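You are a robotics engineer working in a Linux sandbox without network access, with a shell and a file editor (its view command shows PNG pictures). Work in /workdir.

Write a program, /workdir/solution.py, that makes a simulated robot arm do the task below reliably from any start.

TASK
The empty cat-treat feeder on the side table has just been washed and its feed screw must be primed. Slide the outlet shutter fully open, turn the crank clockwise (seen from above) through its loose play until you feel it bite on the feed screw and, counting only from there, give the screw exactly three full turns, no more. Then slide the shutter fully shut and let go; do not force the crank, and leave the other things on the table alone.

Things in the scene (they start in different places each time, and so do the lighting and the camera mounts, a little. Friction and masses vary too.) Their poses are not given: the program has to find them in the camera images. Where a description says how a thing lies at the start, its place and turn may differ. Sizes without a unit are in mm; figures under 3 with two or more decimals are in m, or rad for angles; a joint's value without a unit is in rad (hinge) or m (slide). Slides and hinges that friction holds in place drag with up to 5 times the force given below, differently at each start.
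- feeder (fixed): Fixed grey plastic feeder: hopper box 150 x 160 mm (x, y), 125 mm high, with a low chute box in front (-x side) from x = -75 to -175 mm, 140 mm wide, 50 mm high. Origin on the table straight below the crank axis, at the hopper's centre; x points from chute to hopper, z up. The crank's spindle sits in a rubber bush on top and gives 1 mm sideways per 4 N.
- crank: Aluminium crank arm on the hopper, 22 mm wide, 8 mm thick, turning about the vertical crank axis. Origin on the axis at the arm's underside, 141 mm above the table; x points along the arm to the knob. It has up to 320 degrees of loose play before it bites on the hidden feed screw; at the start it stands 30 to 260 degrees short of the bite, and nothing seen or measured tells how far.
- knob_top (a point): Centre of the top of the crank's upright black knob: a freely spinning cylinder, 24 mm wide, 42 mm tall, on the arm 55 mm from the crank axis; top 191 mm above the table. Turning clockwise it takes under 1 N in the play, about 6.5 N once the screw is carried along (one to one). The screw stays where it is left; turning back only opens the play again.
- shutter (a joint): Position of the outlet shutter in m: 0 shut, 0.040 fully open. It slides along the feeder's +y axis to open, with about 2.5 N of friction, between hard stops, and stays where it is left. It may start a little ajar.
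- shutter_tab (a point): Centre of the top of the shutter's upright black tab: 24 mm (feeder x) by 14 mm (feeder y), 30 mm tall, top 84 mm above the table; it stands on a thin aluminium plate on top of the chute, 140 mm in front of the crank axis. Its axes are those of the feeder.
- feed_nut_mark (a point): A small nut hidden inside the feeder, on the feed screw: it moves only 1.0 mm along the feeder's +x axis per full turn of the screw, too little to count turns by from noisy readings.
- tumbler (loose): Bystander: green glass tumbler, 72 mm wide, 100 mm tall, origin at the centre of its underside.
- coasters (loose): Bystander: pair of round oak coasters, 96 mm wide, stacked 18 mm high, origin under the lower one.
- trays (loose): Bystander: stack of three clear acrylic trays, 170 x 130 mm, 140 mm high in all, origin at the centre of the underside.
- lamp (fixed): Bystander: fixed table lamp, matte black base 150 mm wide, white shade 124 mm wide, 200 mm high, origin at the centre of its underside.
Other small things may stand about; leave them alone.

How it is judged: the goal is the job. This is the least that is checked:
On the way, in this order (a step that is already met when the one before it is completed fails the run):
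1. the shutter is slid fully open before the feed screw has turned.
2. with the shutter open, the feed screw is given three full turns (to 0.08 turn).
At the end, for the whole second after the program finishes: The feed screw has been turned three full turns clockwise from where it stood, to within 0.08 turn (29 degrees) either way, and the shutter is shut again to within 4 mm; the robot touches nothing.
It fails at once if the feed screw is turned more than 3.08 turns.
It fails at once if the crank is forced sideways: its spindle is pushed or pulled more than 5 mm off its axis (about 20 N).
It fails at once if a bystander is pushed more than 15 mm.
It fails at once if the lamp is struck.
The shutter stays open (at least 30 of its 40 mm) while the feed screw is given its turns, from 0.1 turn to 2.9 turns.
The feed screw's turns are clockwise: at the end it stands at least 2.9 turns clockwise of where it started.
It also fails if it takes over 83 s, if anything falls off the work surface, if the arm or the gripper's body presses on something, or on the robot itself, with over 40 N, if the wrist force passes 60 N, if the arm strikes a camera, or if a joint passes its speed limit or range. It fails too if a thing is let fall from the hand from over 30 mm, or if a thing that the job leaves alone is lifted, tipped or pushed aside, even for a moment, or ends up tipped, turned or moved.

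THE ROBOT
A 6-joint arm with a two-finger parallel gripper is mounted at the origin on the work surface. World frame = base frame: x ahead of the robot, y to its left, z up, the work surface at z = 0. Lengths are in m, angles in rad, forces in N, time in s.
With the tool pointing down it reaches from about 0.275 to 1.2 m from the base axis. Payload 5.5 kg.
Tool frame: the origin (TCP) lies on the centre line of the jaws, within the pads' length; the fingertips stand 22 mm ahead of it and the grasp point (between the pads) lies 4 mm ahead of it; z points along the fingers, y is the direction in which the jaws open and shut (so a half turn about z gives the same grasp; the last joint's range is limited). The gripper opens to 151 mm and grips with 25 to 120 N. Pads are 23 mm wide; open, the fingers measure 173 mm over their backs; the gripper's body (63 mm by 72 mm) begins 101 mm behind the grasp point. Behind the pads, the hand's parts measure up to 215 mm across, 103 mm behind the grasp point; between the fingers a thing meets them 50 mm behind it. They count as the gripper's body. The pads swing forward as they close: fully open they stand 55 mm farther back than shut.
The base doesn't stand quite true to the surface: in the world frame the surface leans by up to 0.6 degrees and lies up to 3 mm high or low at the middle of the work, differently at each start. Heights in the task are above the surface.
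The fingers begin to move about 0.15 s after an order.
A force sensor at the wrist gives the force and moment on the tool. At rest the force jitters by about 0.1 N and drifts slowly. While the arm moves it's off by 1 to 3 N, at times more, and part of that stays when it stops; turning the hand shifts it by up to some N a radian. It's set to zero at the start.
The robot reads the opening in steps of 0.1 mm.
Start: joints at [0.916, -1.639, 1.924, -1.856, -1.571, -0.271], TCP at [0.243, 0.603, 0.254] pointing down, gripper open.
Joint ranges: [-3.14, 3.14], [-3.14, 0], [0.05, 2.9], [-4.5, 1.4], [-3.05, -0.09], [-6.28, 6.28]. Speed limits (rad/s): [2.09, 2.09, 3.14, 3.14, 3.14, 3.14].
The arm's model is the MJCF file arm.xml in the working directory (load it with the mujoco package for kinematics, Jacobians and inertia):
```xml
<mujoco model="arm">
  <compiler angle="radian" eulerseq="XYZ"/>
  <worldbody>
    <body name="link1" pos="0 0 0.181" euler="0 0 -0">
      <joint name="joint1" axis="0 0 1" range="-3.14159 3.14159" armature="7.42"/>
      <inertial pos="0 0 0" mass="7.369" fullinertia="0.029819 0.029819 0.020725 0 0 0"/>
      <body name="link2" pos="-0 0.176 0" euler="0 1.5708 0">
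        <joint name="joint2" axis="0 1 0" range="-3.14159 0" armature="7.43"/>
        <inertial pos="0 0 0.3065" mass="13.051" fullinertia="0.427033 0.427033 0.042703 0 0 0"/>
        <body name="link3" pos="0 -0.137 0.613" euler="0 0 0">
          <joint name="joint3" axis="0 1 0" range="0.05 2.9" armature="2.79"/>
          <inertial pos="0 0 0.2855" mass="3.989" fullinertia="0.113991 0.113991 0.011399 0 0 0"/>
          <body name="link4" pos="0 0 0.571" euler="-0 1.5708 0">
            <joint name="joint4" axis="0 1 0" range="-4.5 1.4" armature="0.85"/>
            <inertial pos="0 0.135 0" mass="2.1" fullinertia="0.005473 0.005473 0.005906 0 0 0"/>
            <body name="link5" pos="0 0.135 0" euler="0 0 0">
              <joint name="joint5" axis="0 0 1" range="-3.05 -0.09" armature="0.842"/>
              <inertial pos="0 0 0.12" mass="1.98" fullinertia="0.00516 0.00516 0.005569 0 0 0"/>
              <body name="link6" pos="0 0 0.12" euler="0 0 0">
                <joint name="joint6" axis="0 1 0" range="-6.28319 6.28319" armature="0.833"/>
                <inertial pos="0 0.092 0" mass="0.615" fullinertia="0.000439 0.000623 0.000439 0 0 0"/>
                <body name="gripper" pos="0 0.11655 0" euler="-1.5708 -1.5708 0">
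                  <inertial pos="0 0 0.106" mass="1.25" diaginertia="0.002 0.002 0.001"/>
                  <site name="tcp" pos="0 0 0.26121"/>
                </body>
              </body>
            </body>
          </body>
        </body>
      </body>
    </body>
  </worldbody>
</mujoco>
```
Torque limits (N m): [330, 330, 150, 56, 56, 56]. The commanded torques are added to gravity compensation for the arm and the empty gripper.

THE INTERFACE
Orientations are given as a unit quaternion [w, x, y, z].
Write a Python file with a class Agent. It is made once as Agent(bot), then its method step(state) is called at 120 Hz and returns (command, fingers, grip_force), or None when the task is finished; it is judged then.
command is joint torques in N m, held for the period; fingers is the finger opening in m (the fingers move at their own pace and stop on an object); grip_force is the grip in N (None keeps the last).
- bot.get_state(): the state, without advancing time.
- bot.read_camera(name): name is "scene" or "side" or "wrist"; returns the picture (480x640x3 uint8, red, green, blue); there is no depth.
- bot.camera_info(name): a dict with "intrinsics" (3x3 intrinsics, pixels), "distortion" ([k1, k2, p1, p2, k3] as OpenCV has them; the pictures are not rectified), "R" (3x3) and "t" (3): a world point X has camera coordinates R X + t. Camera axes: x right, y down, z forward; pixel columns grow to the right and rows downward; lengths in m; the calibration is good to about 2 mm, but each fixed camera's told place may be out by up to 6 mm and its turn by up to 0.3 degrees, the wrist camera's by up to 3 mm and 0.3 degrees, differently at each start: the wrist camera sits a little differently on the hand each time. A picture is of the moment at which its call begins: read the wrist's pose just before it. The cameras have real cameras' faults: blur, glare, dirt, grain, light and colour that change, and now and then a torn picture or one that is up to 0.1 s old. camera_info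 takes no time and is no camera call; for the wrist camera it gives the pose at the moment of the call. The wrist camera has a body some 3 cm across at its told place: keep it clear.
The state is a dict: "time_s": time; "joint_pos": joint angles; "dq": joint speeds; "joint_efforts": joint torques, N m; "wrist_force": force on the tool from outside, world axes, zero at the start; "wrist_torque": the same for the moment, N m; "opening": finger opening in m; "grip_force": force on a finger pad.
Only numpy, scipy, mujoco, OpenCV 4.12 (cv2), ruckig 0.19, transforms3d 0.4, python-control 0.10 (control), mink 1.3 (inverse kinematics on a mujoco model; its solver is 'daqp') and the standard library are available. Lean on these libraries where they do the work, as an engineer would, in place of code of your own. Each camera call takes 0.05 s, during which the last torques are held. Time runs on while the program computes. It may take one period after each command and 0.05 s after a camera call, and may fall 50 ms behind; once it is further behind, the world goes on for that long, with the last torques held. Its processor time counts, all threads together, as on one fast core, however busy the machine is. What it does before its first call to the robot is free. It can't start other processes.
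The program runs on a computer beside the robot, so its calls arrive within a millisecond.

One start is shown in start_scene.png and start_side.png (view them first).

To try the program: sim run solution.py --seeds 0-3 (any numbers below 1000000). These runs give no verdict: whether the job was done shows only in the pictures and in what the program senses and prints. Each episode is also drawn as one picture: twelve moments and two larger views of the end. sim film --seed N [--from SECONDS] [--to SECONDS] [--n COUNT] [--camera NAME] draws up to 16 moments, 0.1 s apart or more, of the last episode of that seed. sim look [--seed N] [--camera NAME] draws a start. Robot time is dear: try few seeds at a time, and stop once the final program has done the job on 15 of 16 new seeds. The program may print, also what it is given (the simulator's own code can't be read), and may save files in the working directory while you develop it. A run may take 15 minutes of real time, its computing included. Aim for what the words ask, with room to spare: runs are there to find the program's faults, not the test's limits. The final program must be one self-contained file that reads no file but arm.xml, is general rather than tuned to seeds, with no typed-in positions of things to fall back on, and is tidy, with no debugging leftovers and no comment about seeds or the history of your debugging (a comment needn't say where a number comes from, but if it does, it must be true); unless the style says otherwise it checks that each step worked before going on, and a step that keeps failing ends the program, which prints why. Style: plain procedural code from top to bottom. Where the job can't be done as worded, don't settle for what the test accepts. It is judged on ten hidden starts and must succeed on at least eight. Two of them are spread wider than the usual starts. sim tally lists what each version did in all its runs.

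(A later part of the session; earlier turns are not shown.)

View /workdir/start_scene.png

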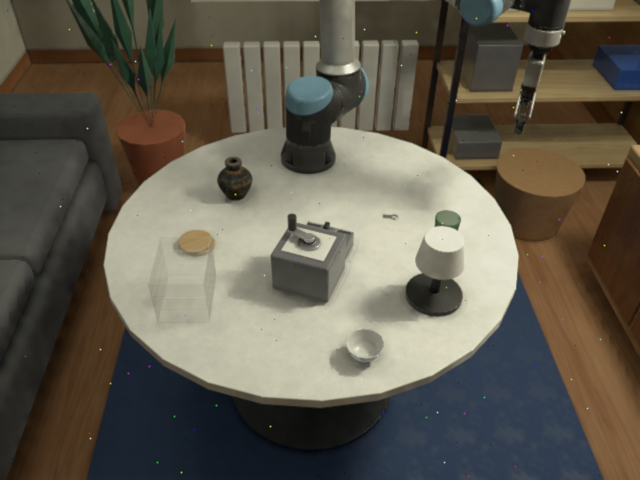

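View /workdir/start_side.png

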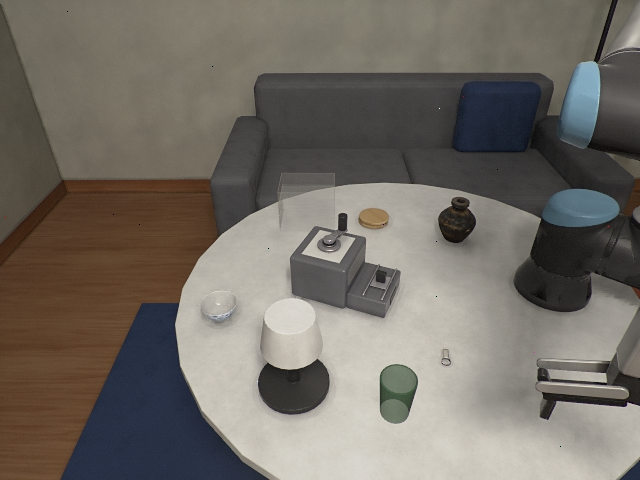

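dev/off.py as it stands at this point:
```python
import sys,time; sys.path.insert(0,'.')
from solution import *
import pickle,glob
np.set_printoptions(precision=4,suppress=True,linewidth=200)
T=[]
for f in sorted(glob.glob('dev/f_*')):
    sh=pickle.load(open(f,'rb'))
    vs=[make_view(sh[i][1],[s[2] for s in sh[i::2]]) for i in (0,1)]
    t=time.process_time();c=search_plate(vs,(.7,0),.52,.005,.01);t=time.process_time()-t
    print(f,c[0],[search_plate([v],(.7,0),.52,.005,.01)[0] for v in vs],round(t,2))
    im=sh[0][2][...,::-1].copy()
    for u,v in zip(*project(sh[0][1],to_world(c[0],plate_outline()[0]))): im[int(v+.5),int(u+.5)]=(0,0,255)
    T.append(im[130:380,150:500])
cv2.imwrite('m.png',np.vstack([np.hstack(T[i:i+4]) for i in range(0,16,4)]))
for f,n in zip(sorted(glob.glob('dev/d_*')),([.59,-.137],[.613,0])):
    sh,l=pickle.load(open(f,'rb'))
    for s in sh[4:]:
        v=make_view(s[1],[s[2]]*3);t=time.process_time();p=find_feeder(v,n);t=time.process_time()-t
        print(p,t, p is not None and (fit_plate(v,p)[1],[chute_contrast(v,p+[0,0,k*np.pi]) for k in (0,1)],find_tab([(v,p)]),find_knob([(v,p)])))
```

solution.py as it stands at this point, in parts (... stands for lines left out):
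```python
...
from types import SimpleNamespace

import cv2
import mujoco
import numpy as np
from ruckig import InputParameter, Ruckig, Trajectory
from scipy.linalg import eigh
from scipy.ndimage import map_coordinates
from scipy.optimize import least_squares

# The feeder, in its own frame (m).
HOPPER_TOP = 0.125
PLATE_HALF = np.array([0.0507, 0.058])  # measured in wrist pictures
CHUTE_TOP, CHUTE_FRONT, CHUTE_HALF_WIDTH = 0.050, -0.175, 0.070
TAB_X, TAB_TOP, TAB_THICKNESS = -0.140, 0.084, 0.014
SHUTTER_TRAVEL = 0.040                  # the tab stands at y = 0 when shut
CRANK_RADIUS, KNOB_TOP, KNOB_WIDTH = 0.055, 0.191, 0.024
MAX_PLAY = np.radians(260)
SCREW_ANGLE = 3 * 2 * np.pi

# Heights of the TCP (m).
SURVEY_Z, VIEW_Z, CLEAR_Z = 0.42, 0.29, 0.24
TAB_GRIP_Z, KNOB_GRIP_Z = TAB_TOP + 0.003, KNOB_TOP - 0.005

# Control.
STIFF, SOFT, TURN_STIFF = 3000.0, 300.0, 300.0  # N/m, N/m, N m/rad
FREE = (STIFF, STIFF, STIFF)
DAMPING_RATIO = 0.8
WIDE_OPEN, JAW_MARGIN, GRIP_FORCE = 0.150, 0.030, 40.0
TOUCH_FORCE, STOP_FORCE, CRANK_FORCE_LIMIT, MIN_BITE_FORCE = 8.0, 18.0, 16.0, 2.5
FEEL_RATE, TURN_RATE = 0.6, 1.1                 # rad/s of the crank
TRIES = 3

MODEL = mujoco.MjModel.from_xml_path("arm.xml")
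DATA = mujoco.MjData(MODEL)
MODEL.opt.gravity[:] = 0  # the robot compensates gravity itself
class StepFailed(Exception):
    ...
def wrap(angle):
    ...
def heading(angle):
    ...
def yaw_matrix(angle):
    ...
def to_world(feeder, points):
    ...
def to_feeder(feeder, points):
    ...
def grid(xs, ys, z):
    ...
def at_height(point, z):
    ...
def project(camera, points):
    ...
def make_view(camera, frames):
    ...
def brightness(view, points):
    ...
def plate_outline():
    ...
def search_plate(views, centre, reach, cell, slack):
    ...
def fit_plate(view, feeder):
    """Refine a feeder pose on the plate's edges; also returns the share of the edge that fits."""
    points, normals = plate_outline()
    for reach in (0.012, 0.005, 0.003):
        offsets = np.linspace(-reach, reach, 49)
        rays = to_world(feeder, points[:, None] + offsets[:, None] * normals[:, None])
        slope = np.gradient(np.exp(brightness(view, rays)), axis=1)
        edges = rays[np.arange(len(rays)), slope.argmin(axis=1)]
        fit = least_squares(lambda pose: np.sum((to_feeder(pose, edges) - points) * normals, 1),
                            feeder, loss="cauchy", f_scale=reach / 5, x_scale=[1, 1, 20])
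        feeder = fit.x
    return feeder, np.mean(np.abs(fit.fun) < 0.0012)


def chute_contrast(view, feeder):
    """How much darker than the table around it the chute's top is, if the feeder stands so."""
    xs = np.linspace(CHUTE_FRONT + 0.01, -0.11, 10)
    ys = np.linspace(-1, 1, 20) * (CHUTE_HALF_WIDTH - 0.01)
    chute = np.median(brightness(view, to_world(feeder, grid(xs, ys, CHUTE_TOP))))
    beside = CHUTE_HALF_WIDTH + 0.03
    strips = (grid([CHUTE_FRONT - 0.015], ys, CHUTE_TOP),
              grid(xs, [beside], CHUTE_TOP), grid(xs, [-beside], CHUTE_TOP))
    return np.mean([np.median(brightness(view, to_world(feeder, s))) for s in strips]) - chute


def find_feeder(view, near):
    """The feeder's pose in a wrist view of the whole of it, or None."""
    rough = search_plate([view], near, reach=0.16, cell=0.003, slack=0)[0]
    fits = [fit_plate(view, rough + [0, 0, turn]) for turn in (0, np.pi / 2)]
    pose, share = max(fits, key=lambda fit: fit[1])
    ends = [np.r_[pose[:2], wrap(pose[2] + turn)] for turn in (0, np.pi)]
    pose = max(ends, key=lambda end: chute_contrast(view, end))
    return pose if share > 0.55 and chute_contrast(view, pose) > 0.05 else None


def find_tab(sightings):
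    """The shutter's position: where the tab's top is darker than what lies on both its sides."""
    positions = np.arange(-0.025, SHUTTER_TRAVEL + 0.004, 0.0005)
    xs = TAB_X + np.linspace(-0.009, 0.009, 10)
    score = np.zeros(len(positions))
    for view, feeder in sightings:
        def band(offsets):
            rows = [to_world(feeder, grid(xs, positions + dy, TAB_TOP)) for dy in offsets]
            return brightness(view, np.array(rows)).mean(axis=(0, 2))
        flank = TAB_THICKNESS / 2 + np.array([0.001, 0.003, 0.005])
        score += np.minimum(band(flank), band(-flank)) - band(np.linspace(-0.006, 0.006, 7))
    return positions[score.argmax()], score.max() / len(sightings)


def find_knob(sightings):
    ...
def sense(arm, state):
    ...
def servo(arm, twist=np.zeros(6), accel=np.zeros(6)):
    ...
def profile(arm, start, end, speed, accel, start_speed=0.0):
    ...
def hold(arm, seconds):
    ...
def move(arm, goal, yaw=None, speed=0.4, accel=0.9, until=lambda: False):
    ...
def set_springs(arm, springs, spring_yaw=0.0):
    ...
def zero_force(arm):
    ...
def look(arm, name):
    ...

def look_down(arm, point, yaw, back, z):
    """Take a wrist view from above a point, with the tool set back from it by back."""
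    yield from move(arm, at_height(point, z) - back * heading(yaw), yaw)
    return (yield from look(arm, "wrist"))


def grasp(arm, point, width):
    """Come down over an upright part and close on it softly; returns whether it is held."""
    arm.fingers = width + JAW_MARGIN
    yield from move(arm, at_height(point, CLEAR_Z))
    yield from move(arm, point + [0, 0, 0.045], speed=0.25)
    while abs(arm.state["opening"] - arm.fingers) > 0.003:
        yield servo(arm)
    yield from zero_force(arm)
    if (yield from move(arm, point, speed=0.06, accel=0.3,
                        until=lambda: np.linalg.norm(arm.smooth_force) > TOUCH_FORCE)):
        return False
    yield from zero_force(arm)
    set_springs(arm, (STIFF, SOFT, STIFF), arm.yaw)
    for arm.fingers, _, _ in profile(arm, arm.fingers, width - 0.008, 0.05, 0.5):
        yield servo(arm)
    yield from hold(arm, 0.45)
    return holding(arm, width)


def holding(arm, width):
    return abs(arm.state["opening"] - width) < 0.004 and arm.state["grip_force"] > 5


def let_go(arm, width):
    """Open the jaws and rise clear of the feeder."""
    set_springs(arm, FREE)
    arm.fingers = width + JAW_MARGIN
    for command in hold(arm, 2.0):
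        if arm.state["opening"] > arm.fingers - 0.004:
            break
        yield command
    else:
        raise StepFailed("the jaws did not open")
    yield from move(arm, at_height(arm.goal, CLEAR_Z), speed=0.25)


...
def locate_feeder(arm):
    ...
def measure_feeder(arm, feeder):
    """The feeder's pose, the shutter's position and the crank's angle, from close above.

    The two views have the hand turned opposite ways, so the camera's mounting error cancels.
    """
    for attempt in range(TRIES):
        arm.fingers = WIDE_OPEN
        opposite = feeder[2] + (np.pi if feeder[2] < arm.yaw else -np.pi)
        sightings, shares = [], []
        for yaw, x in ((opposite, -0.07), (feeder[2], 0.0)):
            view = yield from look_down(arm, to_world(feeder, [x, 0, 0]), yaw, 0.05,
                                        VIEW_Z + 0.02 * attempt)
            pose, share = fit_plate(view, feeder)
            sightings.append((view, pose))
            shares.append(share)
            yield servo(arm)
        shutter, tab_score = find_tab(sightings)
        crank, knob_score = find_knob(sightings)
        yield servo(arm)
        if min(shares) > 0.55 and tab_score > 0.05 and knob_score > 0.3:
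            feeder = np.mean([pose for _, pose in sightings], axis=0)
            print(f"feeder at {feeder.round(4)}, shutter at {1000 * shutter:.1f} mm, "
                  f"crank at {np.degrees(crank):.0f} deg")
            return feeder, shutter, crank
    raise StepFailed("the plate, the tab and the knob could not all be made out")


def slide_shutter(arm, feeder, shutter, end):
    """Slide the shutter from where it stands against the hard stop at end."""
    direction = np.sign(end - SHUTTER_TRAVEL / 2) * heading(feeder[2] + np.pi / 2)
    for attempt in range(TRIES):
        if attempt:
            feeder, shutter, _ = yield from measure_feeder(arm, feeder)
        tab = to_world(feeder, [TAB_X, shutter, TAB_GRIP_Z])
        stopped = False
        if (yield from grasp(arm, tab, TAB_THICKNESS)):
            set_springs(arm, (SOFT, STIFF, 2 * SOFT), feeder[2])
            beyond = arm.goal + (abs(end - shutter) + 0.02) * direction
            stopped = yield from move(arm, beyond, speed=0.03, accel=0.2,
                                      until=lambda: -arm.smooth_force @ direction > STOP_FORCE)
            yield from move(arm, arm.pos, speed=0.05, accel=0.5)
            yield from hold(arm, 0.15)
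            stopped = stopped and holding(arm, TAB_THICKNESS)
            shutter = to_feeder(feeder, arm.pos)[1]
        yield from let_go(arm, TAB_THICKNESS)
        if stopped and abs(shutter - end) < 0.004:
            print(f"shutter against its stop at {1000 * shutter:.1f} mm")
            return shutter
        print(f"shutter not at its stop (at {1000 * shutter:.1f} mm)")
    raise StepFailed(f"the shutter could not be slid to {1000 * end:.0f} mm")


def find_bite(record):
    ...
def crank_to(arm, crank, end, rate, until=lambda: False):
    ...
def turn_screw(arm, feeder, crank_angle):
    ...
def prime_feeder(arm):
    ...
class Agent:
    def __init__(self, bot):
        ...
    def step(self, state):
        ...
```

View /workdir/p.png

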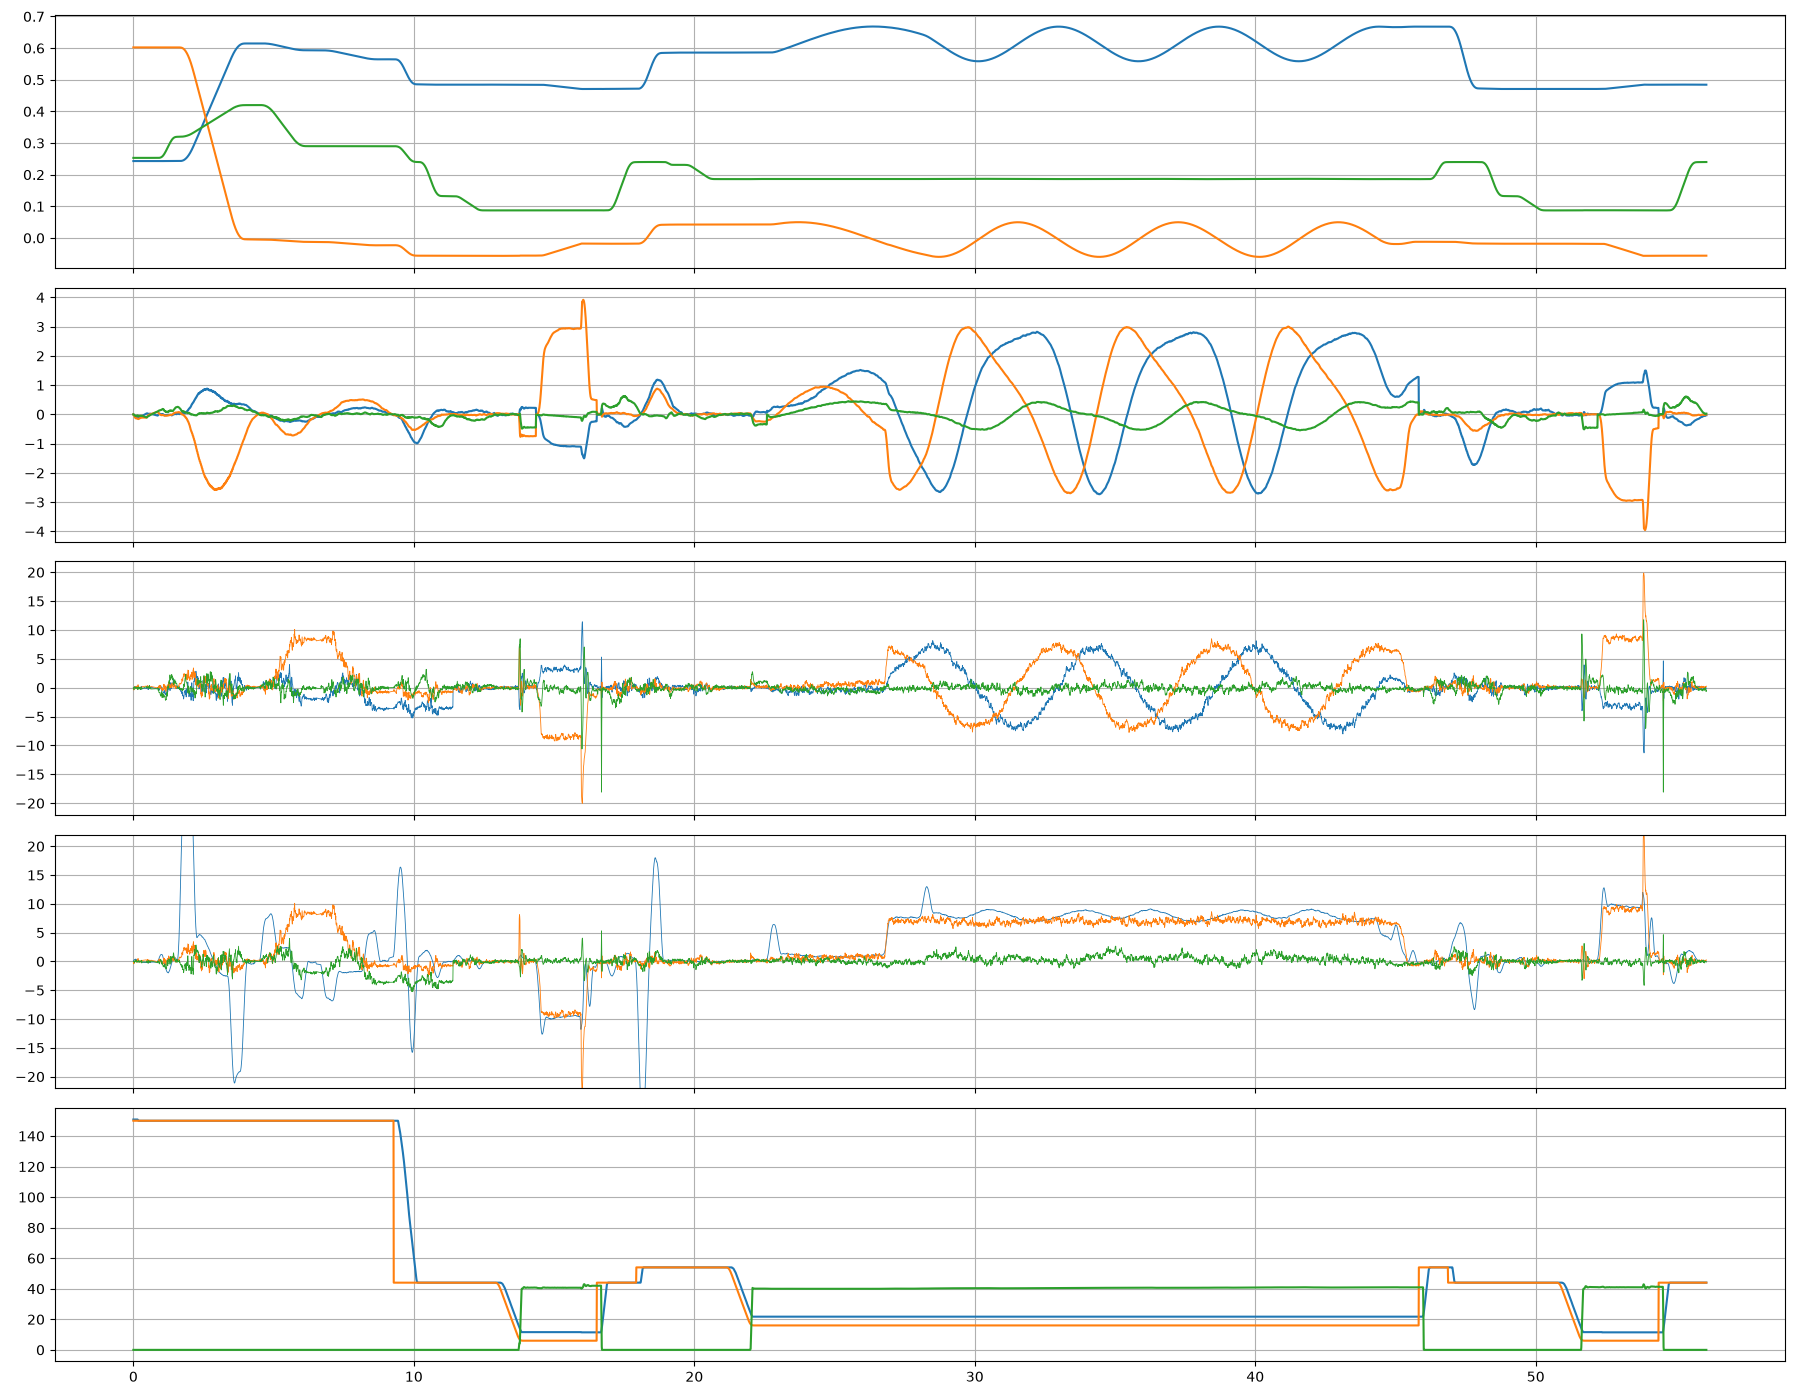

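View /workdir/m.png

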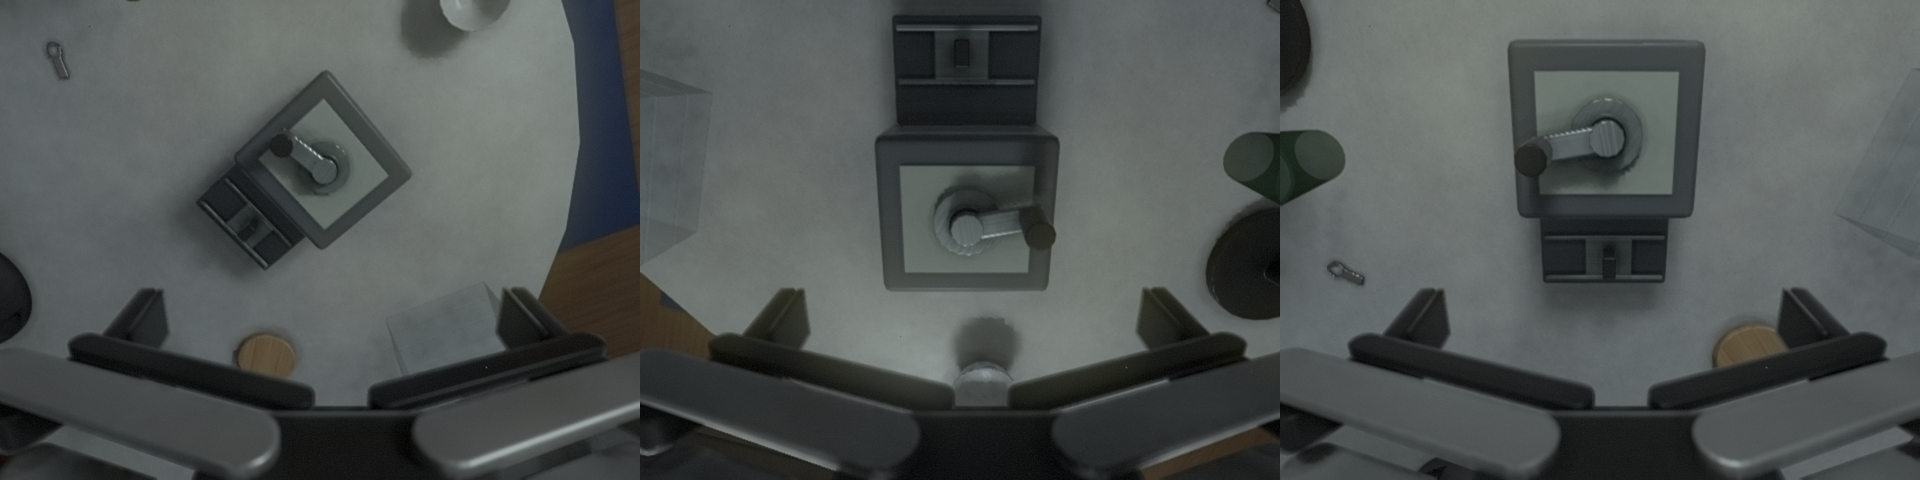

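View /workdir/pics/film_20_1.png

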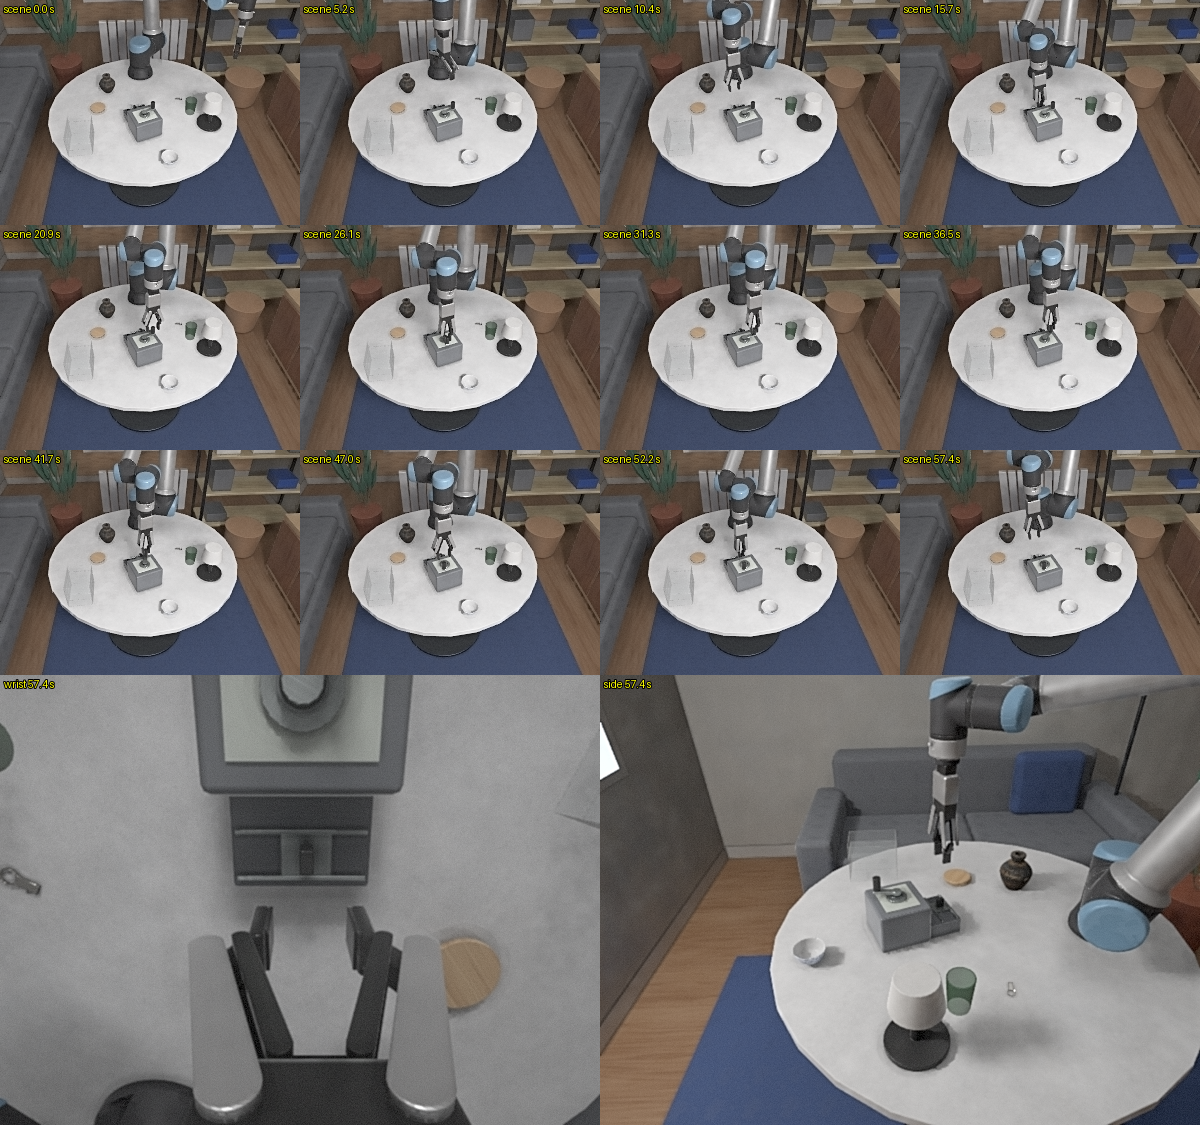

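```bash
cd /workdir; python3 - <<'E'
s=open('solution.py').read()
def rep(a,b):
    global s
    assert s.count(a)==1,a
    s=s.replace(a,b)
rep("SHUTTER_TRAVEL = 0.040                  # the tab stands at y = 0 when shut\n","TAB_SHUT_Y = -0.005                     # measured by touch\nSHUTTER_TRAVEL = 0.040\n")
rep("PLATE_HALF = np.array([0.0507, 0.058])  #","PLATE_HALF = np.array([0.0507, 0.058])  #")
rep("np.arange(-0.025, SHUTTER_TRAVEL + 0.004, 0.0005)","np.arange(-0.003, SHUTTER_TRAVEL + 0.003, 0.0005)")
rep("""            rows = [to_world(feeder, grid(xs, positions + dy, TAB_TOP)) for dy in offsets]
            return brightness(view, np.array(rows)).mean(axis=(0, 2))""","""            rows = [grid(xs, TAB_SHUT_Y + positions + dy, TAB_TOP) for dy in offsets]
            return brightness(view, to_world(feeder, rows)).mean(axis=(0, 2))""")
rep("[TAB_X, shutter, TAB_GRIP_Z]","[TAB_X, TAB_SHUT_Y + shutter, TAB_GRIP_Z]")
rep("shutter = to_feeder(feeder, arm.pos)[1]","shutter = to_feeder(feeder, arm.pos)[1] - TAB_SHUT_Y")
a=s.index("def chute_contrast");b=s.index("def find_feeder")
s=s[:a]+'''def chute_contrast(view, feeder):
    """How well the view shows the chute's dark outline if the feeder stands so: 1 at best."""
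    xs = np.linspace(CHUTE_FRONT + 0.01, -0.11, 10)
    ys = np.linspace(-1, 1, 20) * (CHUTE_HALF_WIDTH - 0.01)

    def outline(grown):
        side = CHUTE_HALF_WIDTH + grown
        points = np.vstack([grid([CHUTE_FRONT - grown], ys, CHUTE_TOP).reshape(-1, 3),
                            grid(xs, [-side, side], CHUTE_TOP).reshape(-1, 3)])
        return brightness(view, to_world(feeder, points))
    return np.mean(np.tanh((outline(0.02) - outline(-0.02)) / 0.15))


'''+s[b:]
rep("chute_contrast(view, pose) > 0.05","chute_contrast(view, pose) > 0.3")
rep("""until=lambda: -arm.smooth_force @ direction > STOP_FORCE)""","""until=lambda: STIFF * (arm.goal - arm.pos) @ direction > STOP_FORCE)""")
rep("""            stopped = yield from move(arm, beyond, speed=0.03, accel=0.2,
                                      until""","""            stopped = yield from move(
                arm, beyond, speed=0.025, accel=0.15,
                until""")
rep("= 8.0, 18.0, 16.0, 2.5","= 8.0, 20.0, 17.0, 2.5")
rep("""    while abs(arm.state["opening"] - arm.fingers) > 0.003:
        yield servo(arm)
""","""    yield from wait_for_jaws(arm)
""")
rep("""    for command in hold(arm, 2.0):
        if arm.state["opening"] > arm.fingers - 0.004:
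            break
        yield command
    else:
        raise StepFailed("the jaws did not open")
""","""    yield from wait_for_jaws(arm)
""")
rep('''def grasp(''','''def wait_for_jaws(arm):
    for command in hold(arm, 3.0):
        if abs(arm.state["opening"] - arm.fingers) < 0.004:
            return
        yield command
    raise StepFailed("the jaws did not reach their opening")


def grasp(''')
rep('''    return abs(arm.state["opening"] - width) < 0.004 and arm.state["grip_force"] > 5''','''    """Whether the jaws grip something of this width; under grip they read a little less."""
    return -0.006 < arm.state["opening"] - width < 0.003 and arm.state["grip_force"] > 5''')
open('solution.py','w').write(s)
E
cat solution.py dev/tail.py > dev/run.py; sim run dev/run.py --seeds 2,5,8,16 || sim run dev/run.py --seeds 2-5
```

```text
seed 2: ran (59.49 s, 0.07 s of it while the program computed)
  peaks (forces smoothed over 0.04 s; joint_speed as a share of its limit): {'wrist_N': 27.4, 'joint_speed': 0.67}
  printed:
    feeder at [ 0.5612 -0.1308 -0.7738], shutter at 3.0 mm, crank at 36 deg
    shutter against its stop at 39.5 mm
    bite after 197 deg of play, drag up by 6.1 N
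    screw given 2.999 turns at 6.8 N
    shutter against its stop at -0.6 mm
    done after 57.9 s
    file r_-0.040_-0.318
seed 5: ran (60.97 s, 0.07 s of it while the program computed)
  peaks (forces smoothed over 0.04 s; joint_speed as a share of its limit): {'wrist_N': 26.92, 'joint_speed': 0.67}
  printed:
    feeder at [0.6751 0.0588 0.017 ], shutter at 5.5 mm, crank at 86 deg
    shutter against its stop at 39.9 mm
    bite after 251 deg of play, drag up by 5.6 N
    screw given 2.999 turns at 6.8 N
    shutter against its stop at -0.2 mm
    done after 59.4 s
    file r_-0.038_-0.306
seed 8: ran (60.84 s, 0.07 s of it while the program computed)
  peaks (forces smoothed over 0.04 s; joint_speed as a share of its limit): {'wrist_N': 27.75, 'joint_speed': 0.67}
  printed:
    feeder at [0.5626 0.0959 0.4231], shutter at 1.5 mm, crank at 191 deg
    shutter against its stop at 39.5 mm
    bite after 238 deg of play, drag up by 6.1 N
    screw given 2.999 turns at 6.8 N
    shutter against its stop at -0.6 mm
    done after 59.2 s
    file r_-0.034_-0.277
seed 16: ran (61.0 s, 0.08 s of it while the program computed)
  peaks (forces smoothed over 0.04 s; joint_speed as a share of its limit): {'wrist_N': 27.72, 'joint_speed': 0.67}
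  printed:
    feeder at [ 0.641   0.0064 -0.4712], shutter at 3.5 mm, crank at 17 deg
    shutter against its stop at 39.6 mm
    bite after 251 deg of play, drag up by 6.2 N
    screw given 2.999 turns at 6.8 N
    shutter against its stop at -0.5 mm
    done after 59.4 s
    file r_-0.062_-0.300
seed 2 drawn, picture: /workdir/pics/film_24_2.png
seed 5 drawn, picture: /workdir/pics/film_24_5.png
seed 8 drawn, picture: /workdir/pics/film_24_8.png
seed 16 drawn, picture: /workdir/pics/film_24_16.png
4 run
```

```bash
cd /workdir; cat > dev/marg.py <<'E'
import sys; sys.path.insert(0,'.')
from solution import *
import pickle,glob,matplotlib; matplotlib.use('Agg'); import matplotlib.pyplot as P
np.set_printoptions(precision=4,suppress=True,linewidth=200)
F=sorted(glob.glob('dev/r_*'));_,a=P.subplots(len(F),2,figsize=(18,2.6*len(F)));T=[]
for i,f in enumerate(F):
    V,l=pickle.load(open(f,'rb'));v=[make_view(*x) for x in V]
    c=search_plate(v[:2],(.7,0),.52,.005,.01)[0];p=find_feeder(v[2],c)
    fits=[fit_plate(x,p) for x in v[3:5]];S=[(x,q[0]) for x,q in zip(v[3:5],fits)]
    print(f,'share',fit_plate(v[2],p)[1],fit_plate(v[2],p+[0,0,np.pi/2])[1],[float(q[1]) for q in fits],'chute',np.array([chute_contrast(v[2],p+[0,0,k*np.pi]) for k in (0,1)]),'d',fits[0][0]-fits[1][0])
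    print('   tab',np.array([find_tab([s]) for s in S]).ravel(),'knob',np.array([find_knob([s]) for s in S]).ravel())
    t=l[:,0];cs,sn=np.cos(l[:,16]),np.sin(l[:,16])
    a[i,0].plot(t,-sn*l[:,7]+cs*l[:,8],t,cs*l[:,7]+sn*l[:,8],t,l[:,9],lw=.6);a[i,0].grid();a[i,1].plot(t,1000*(l[:,4:7]-l[:,1:4]))
    T.append(np.hstack([x[1][0][::2,::2,::-1] for x in V[1:5]]))
P.tight_layout();P.savefig('p.png');cv2.imwrite('m.png',np.vstack(T))
E
python3 dev/marg.py
```

View /workdir/p.png

View /workdir/m.png

View /workdir/pics/film_24_5.png

```text
dev/r_-0.034_-0.277.pk share 0.95 0.525 [0.95, 0.9875] chute [0.7246 0.6934] d [ 0.0017  0.0011 -0.001 ]
   tab [0.0005 0.443  0.0025 0.5582] knob [3.3336 1.248  3.3336 1.2783]
dev/r_-0.038_-0.306.pk share 0.7625 0.55 [0.7375, 0.9125] chute [0.8489 0.1276] d [-0.0037  0.0029  0.0056]
   tab [0.0055 0.4159 0.0065 0.3071] knob [1.5359 1.2422 1.4661 1.2569]
dev/r_-0.040_-0.318.pk share 0.85 0.575 [0.7625, 0.975] chute [0.9237 0.0104] d [ 0.0057 -0.0013  0.0014]
   tab [0.0025 0.3364 0.003  0.4246] knob [0.6283 1.1141 0.6109 1.2175]
dev/r_-0.062_-0.300.pk share 0.95 0.325 [0.95, 0.9375] chute [0.7343 0.2051] d [ 0.006  -0.002  -0.0013]
   tab [0.003  0.3887 0.005  0.3137] knob [0.2967 1.3319 0.2967 1.1942]
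dev/r_-0.075_-0.298.pk share 0.9625 0.4875 [0.925, 0.95] chute [ 0.9808 -0.247 ] d [ 0.0047 -0.0022  0.0012]
   tab [-0.0005  0.233  -0.0005  0.3228] knob [1.7977 1.1572 1.7628 1.1857]
```

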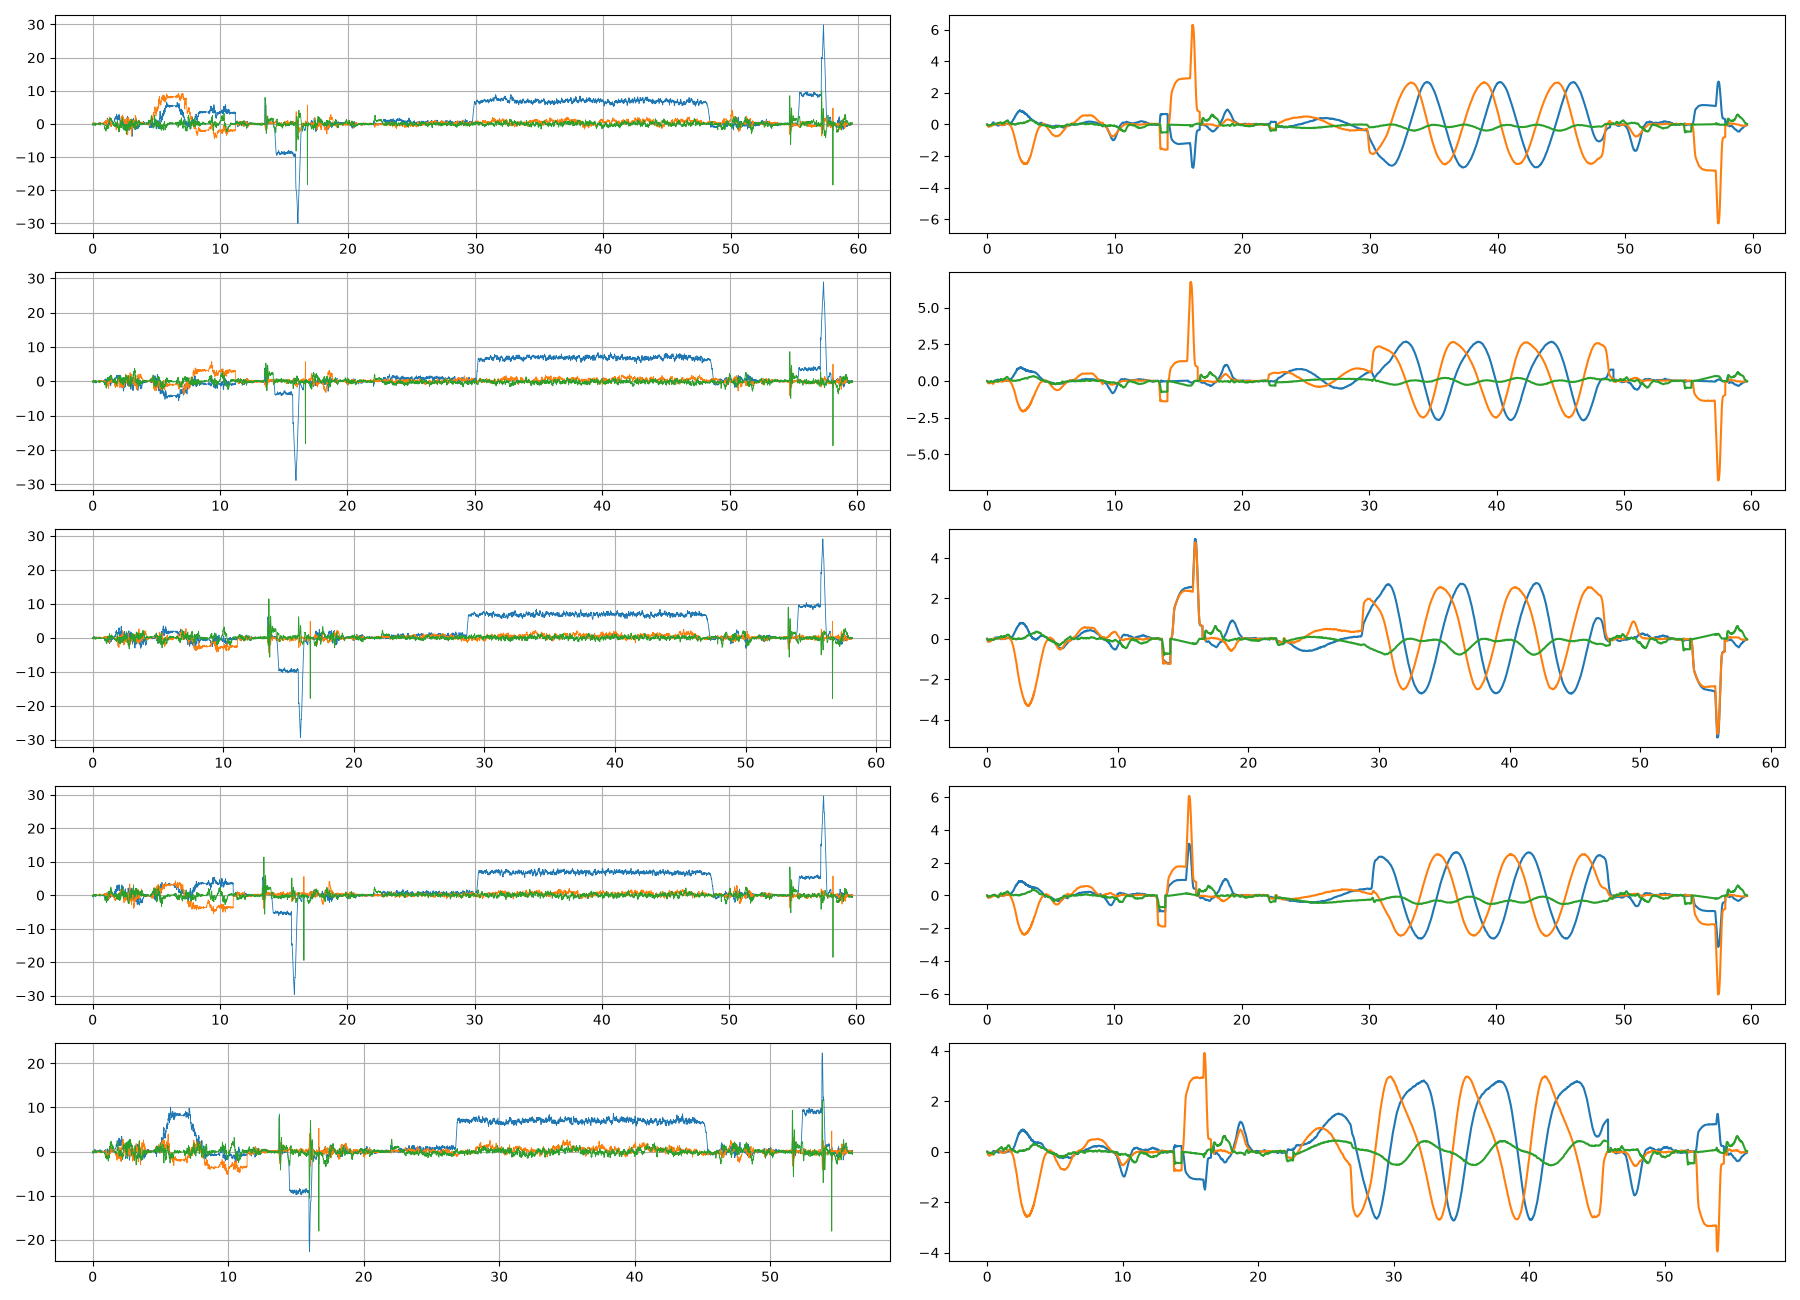

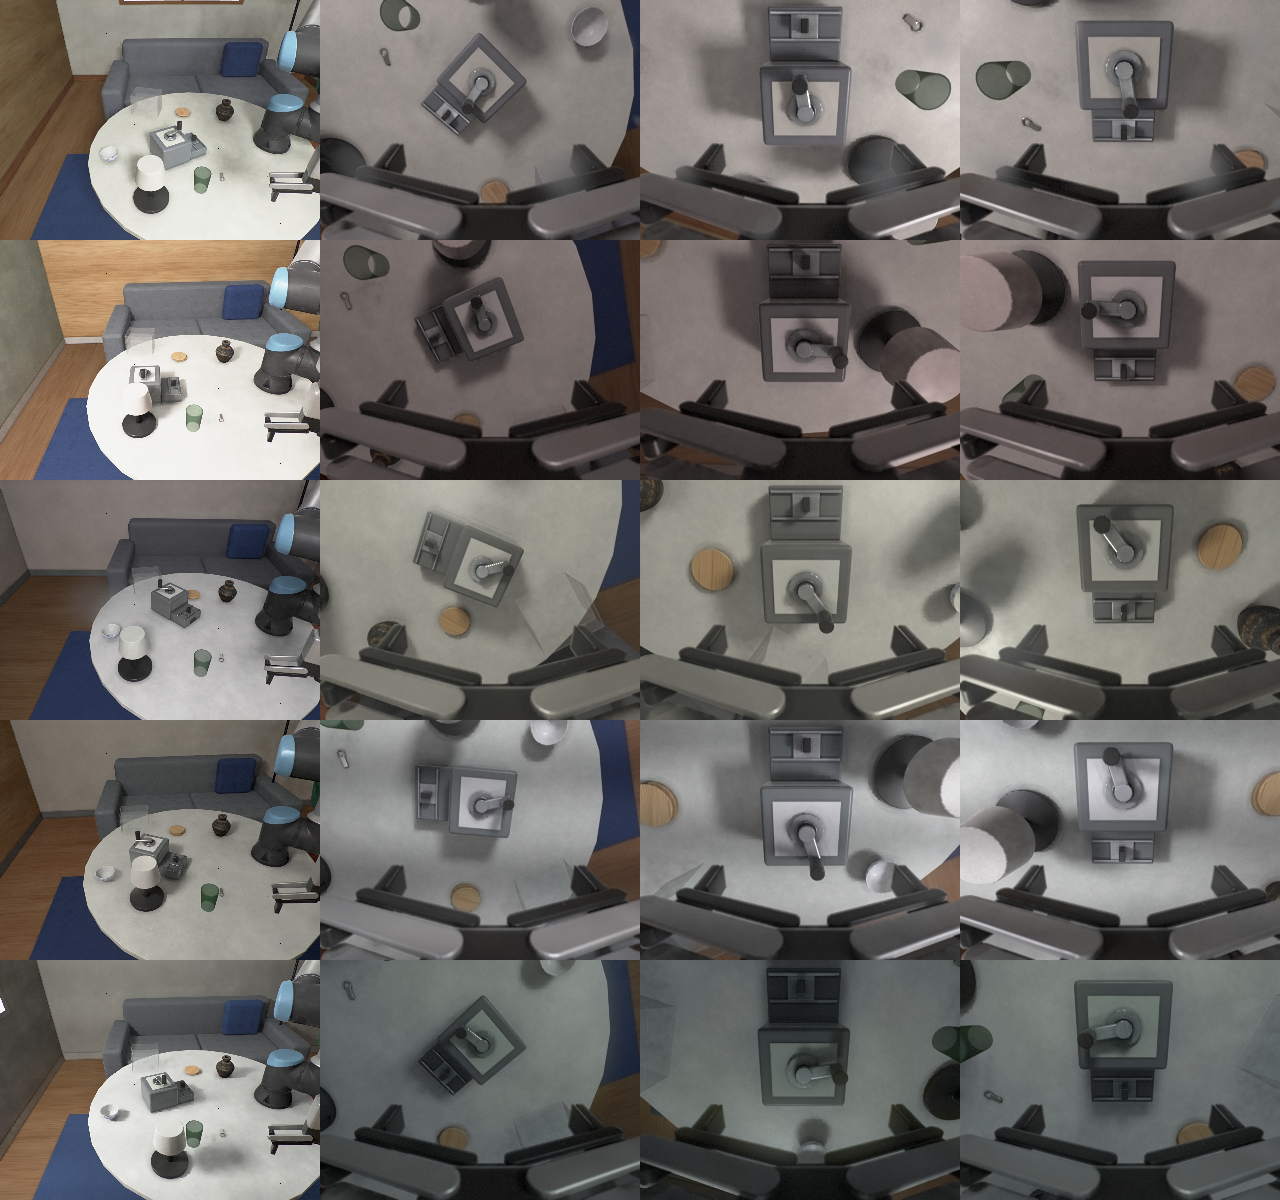

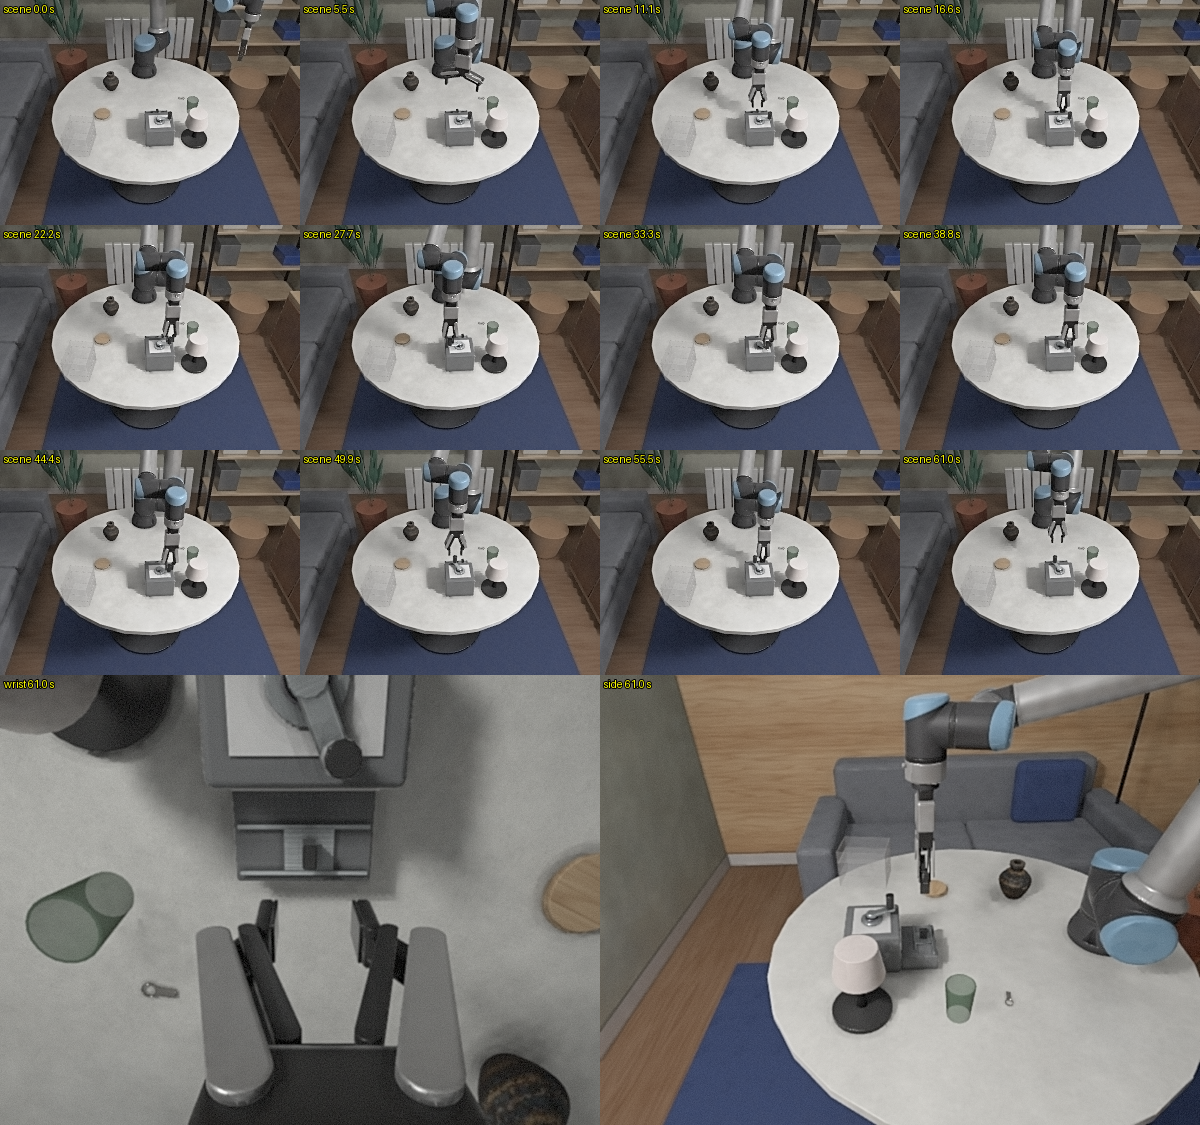

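```bash
cd /workdir; python3 - <<'E'
s=open('solution.py').read()
def rep(a,b):
    global s
    assert s.count(a)==1,a
    s=s.replace(a,b)
a=s.index("def chute_contrast");b=s.index("def find_tab")
s=s[:a]+'''def chute_score(view, feeder):
    """The contrast of the shutter's straight, thin rails where this pose puts the chute."""
    xs = np.arange(CHUTE_FRONT, -0.10, 0.001)
    ys = np.linspace(-1, 1, 40) * (CHUTE_HALF_WIDTH - 0.01)
    section = np.median(brightness(view, to_world(feeder, grid(xs, ys, CHUTE_TOP))), axis=0)
    ridges = white_tophat(section, size=13)
    return sum(half.max() for half in np.array_split(ridges, 2))


def find_feeder(view, near):
    """The feeder's pose in a wrist view of the whole of it, or None."""
    rough = search_plate([view], near, reach=0.16, cell=0.003, slack=0)[0]
    options = []
    for quarter in (0, np.pi / 2):
        pose, share = fit_plate(view, rough + [0, 0, quarter])
        options += [(np.r_[pose[:2], wrap(pose[2] + half)], share) for half in (0, np.pi)]
    pose, share = max(options, key=lambda option: chute_score(view, option[0])
                      + find_tab([(view, option[0])])[1] + option[1])
    return pose if share > MIN_EDGE_SHARE else None


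'''+s[b:]
rep("import map_coordinates","import map_coordinates, white_tophat")
rep("min(shares) > 0.55 and tab_score > 0.05 and knob_score > 0.3","min(shares) > MIN_EDGE_SHARE and tab_score > MIN_TAB_SCORE and knob_score > MIN_KNOB_SCORE")
rep("        if min(shares) > MIN_EDGE_SHARE and tab_score > MIN_TAB_SCORE and knob_score > MIN_KNOB_SCORE:","        if (min(shares) > MIN_EDGE_SHARE and tab_score > MIN_TAB_SCORE\n                and knob_score > MIN_KNOB_SCORE):")
rep("# Control.\n","# The least evidence from the pictures that is believed.\nMIN_EDGE_SHARE, MIN_TAB_SCORE, MIN_KNOB_SCORE = 0.55, 0.05, 0.4\n\n# Control.\n")
rep('''    """Refine a feeder pose on the plate's edges; also returns the share of the edge that fits."""
    points, normals = plate_outline()
''','''    """Refine a feeder pose on the plate's edges; also returns the share of the edge that fits.

    The outline may grow or shrink a little, as the table's height and the blur are not known.
    """
    points, normals = plate_outline()
''')
rep('''        fit = least_squares(lambda pose: np.sum((to_feeder(pose, edges) - points) * normals, 1),
                            feeder, loss="cauchy", f_scale=reach / 5, x_scale=[1, 1, 20])
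        feeder = fit.x
''','''        fit = least_squares(
            lambda x: np.sum((to_feeder(x[:3], edges) - points) * normals, axis=1) - x[3],
            np.r_[feeder, 0], loss="cauchy", f_scale=reach / 5, x_scale=[1, 1, 20, 1])
        feeder = fit.x[:3]
''')
rep("= 8.0, 20.0, 17.0, 2.5","= 8.0, 17.0, 17.0, 2.5")
rep("speed=0.025, accel=0.15","speed=0.02, accel=0.15")
open('solution.py','w').write(s)
E
sed -i 's/chute_contrast(v\[2\],p+\[0,0,k\*np.pi\]) for k in (0,1)/(chute_score(v[2],p+[0,0,k*np.pi\/2]),find_tab([(v[2],p+[0,0,k*np.pi\/2])])[1]) for k in range(4)/; s/for k in range(4)\])/for k in range(4)]).T.ravel().round(2)/' dev/marg.py; python3 dev/marg.py; sed -i 's/chute_contrast/chute_score/' dev/off.py;  python3 dev/off.py | tail -8
```

```text
dev/r_-0.034_-0.277.pk share 0.95 0.75 [0.9375, 0.9875] chute [ 0.85  0.01  0.06  0.02  0.56  0.01  0.   -0.  ] d [ 0.0021  0.0013 -0.0009]
   tab [0.0005 0.4471 0.0025 0.5581] knob [3.3161 1.2291 3.3336 1.2784]
dev/r_-0.038_-0.306.pk share 0.9625 0.75 [0.9, 0.9375] chute [0.8  0.05 0.01 0.11 0.41 0.02 0.01 0.16] d [-0.0042  0.0028 -0.001 ]
   tab [0.005  0.4112 0.007  0.3077] knob [1.5359 1.2961 1.4835 1.2771]
dev/r_-0.040_-0.318.pk share 0.95 0.7625 [0.975, 0.9625] chute [ 0.64  0.04  0.01  0.01  0.29 -0.03  0.    0.  ] d [ 0.0053 -0.001  -0.0006]
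   tab [0.0025 0.3469 0.0035 0.422 ] knob [0.6283 1.1472 0.6109 1.2157]
dev/r_-0.062_-0.300.pk share 0.95 0.525 [0.95, 0.95] chute [0.57 0.12 0.01 0.01 0.32 0.01 0.01 0.  ] d [ 0.006  -0.002   0.0002]
   tab [0.003  0.3888 0.005  0.3134] knob [0.2793 1.3304 0.2967 1.1954]
dev/r_-0.075_-0.298.pk share 0.975 0.7125 [0.925, 0.95] chute [1.12 0.01 0.01 0.01 0.28 0.01 0.   0.  ] d [ 0.0047 -0.0023  0.0028]
   tab [-0.0005  0.2392 -0.0005  0.3234] knob [1.7977 1.1566 1.7628 1.1861]
[ 0.5871 -0.1349 -0.4149] 0.053493752000000505 (np.float64(0.925), [np.float32(0.66773605), np.float32(0.010948658)], (np.float64(0.007500000000000001), np.float64(0.27020740509033203)), (np.float64(3.8048177693476384), np.float64(0.9901214241981506)))
[ 0.5867 -0.1357 -0.4163] 0.04807378400000051 (np.float64(0.925), [np.float32(0.67688894), np.float32(0.0131917)], (np.float64(0.007500000000000001), np.float64(0.28731775283813477)), (np.float64(4.171336912266447), np.float64(0.7968767881393433)))
[ 0.5885 -0.138  -0.421 ] 0.044125917999999764 (np.float64(0.8875), [np.float32(0.9744172), np.float32(0.0037903786)], (np.float64(0.005), np.float64(0.13738059997558594)), (np.float64(3.2288591161895095), np.float64(0.9366955161094666)))
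[ 0.5879 -0.1327 -0.4134] 0.050602438000000305 (np.float64(0.8625), [np.float32(0.74171925), np.float32(0.01804638)], (np.float64(0.009000000000000001), np.float64(0.5569620132446289)), (np.float64(3.8048177693476384), np.float64(1.214284896850586)))
[ 0.6122 -0.003   0.3425] 0.046954502000000176 (np.float64(0.925), [np.float32(0.9410083), np.float32(0.0090818405)], (np.float64(0.0), np.float64(0.356564998626709)), (np.float64(1.7453292519943295), np.float64(1.081369161605835)))
[ 0.6122 -0.003   0.3423] 0.04942159599999929 (np.float64(0.9375), [np.float32(0.905041), np.float32(0.009030819)], (np.float64(0.0), np.float64(0.38710641860961914)), (np.float64(1.7453292519943295), np.float64(1.0344042778015137)))
[ 0.6115 -0.0061  0.343 ] 0.04498215999999999 (np.float64(0.9), [np.float32(1.0034924), np.float32(0.0062322617)], (np.float64(0.002), np.float64(0.3467752933502197)), (np.float64(1.7453292519943295), np.float64(1.226949691772461)))
[ 0.6148 -0.0026  0.3424] 0.045584051000000514 (np.float64(0.9375), [np.float32(1.1649113), np.float32(0.018049717)], (np.float64(-0.001), np.float64(0.19119524955749512)), (np.float64(1.7453292519943295), np.float64(1.0697895288467407)))
```

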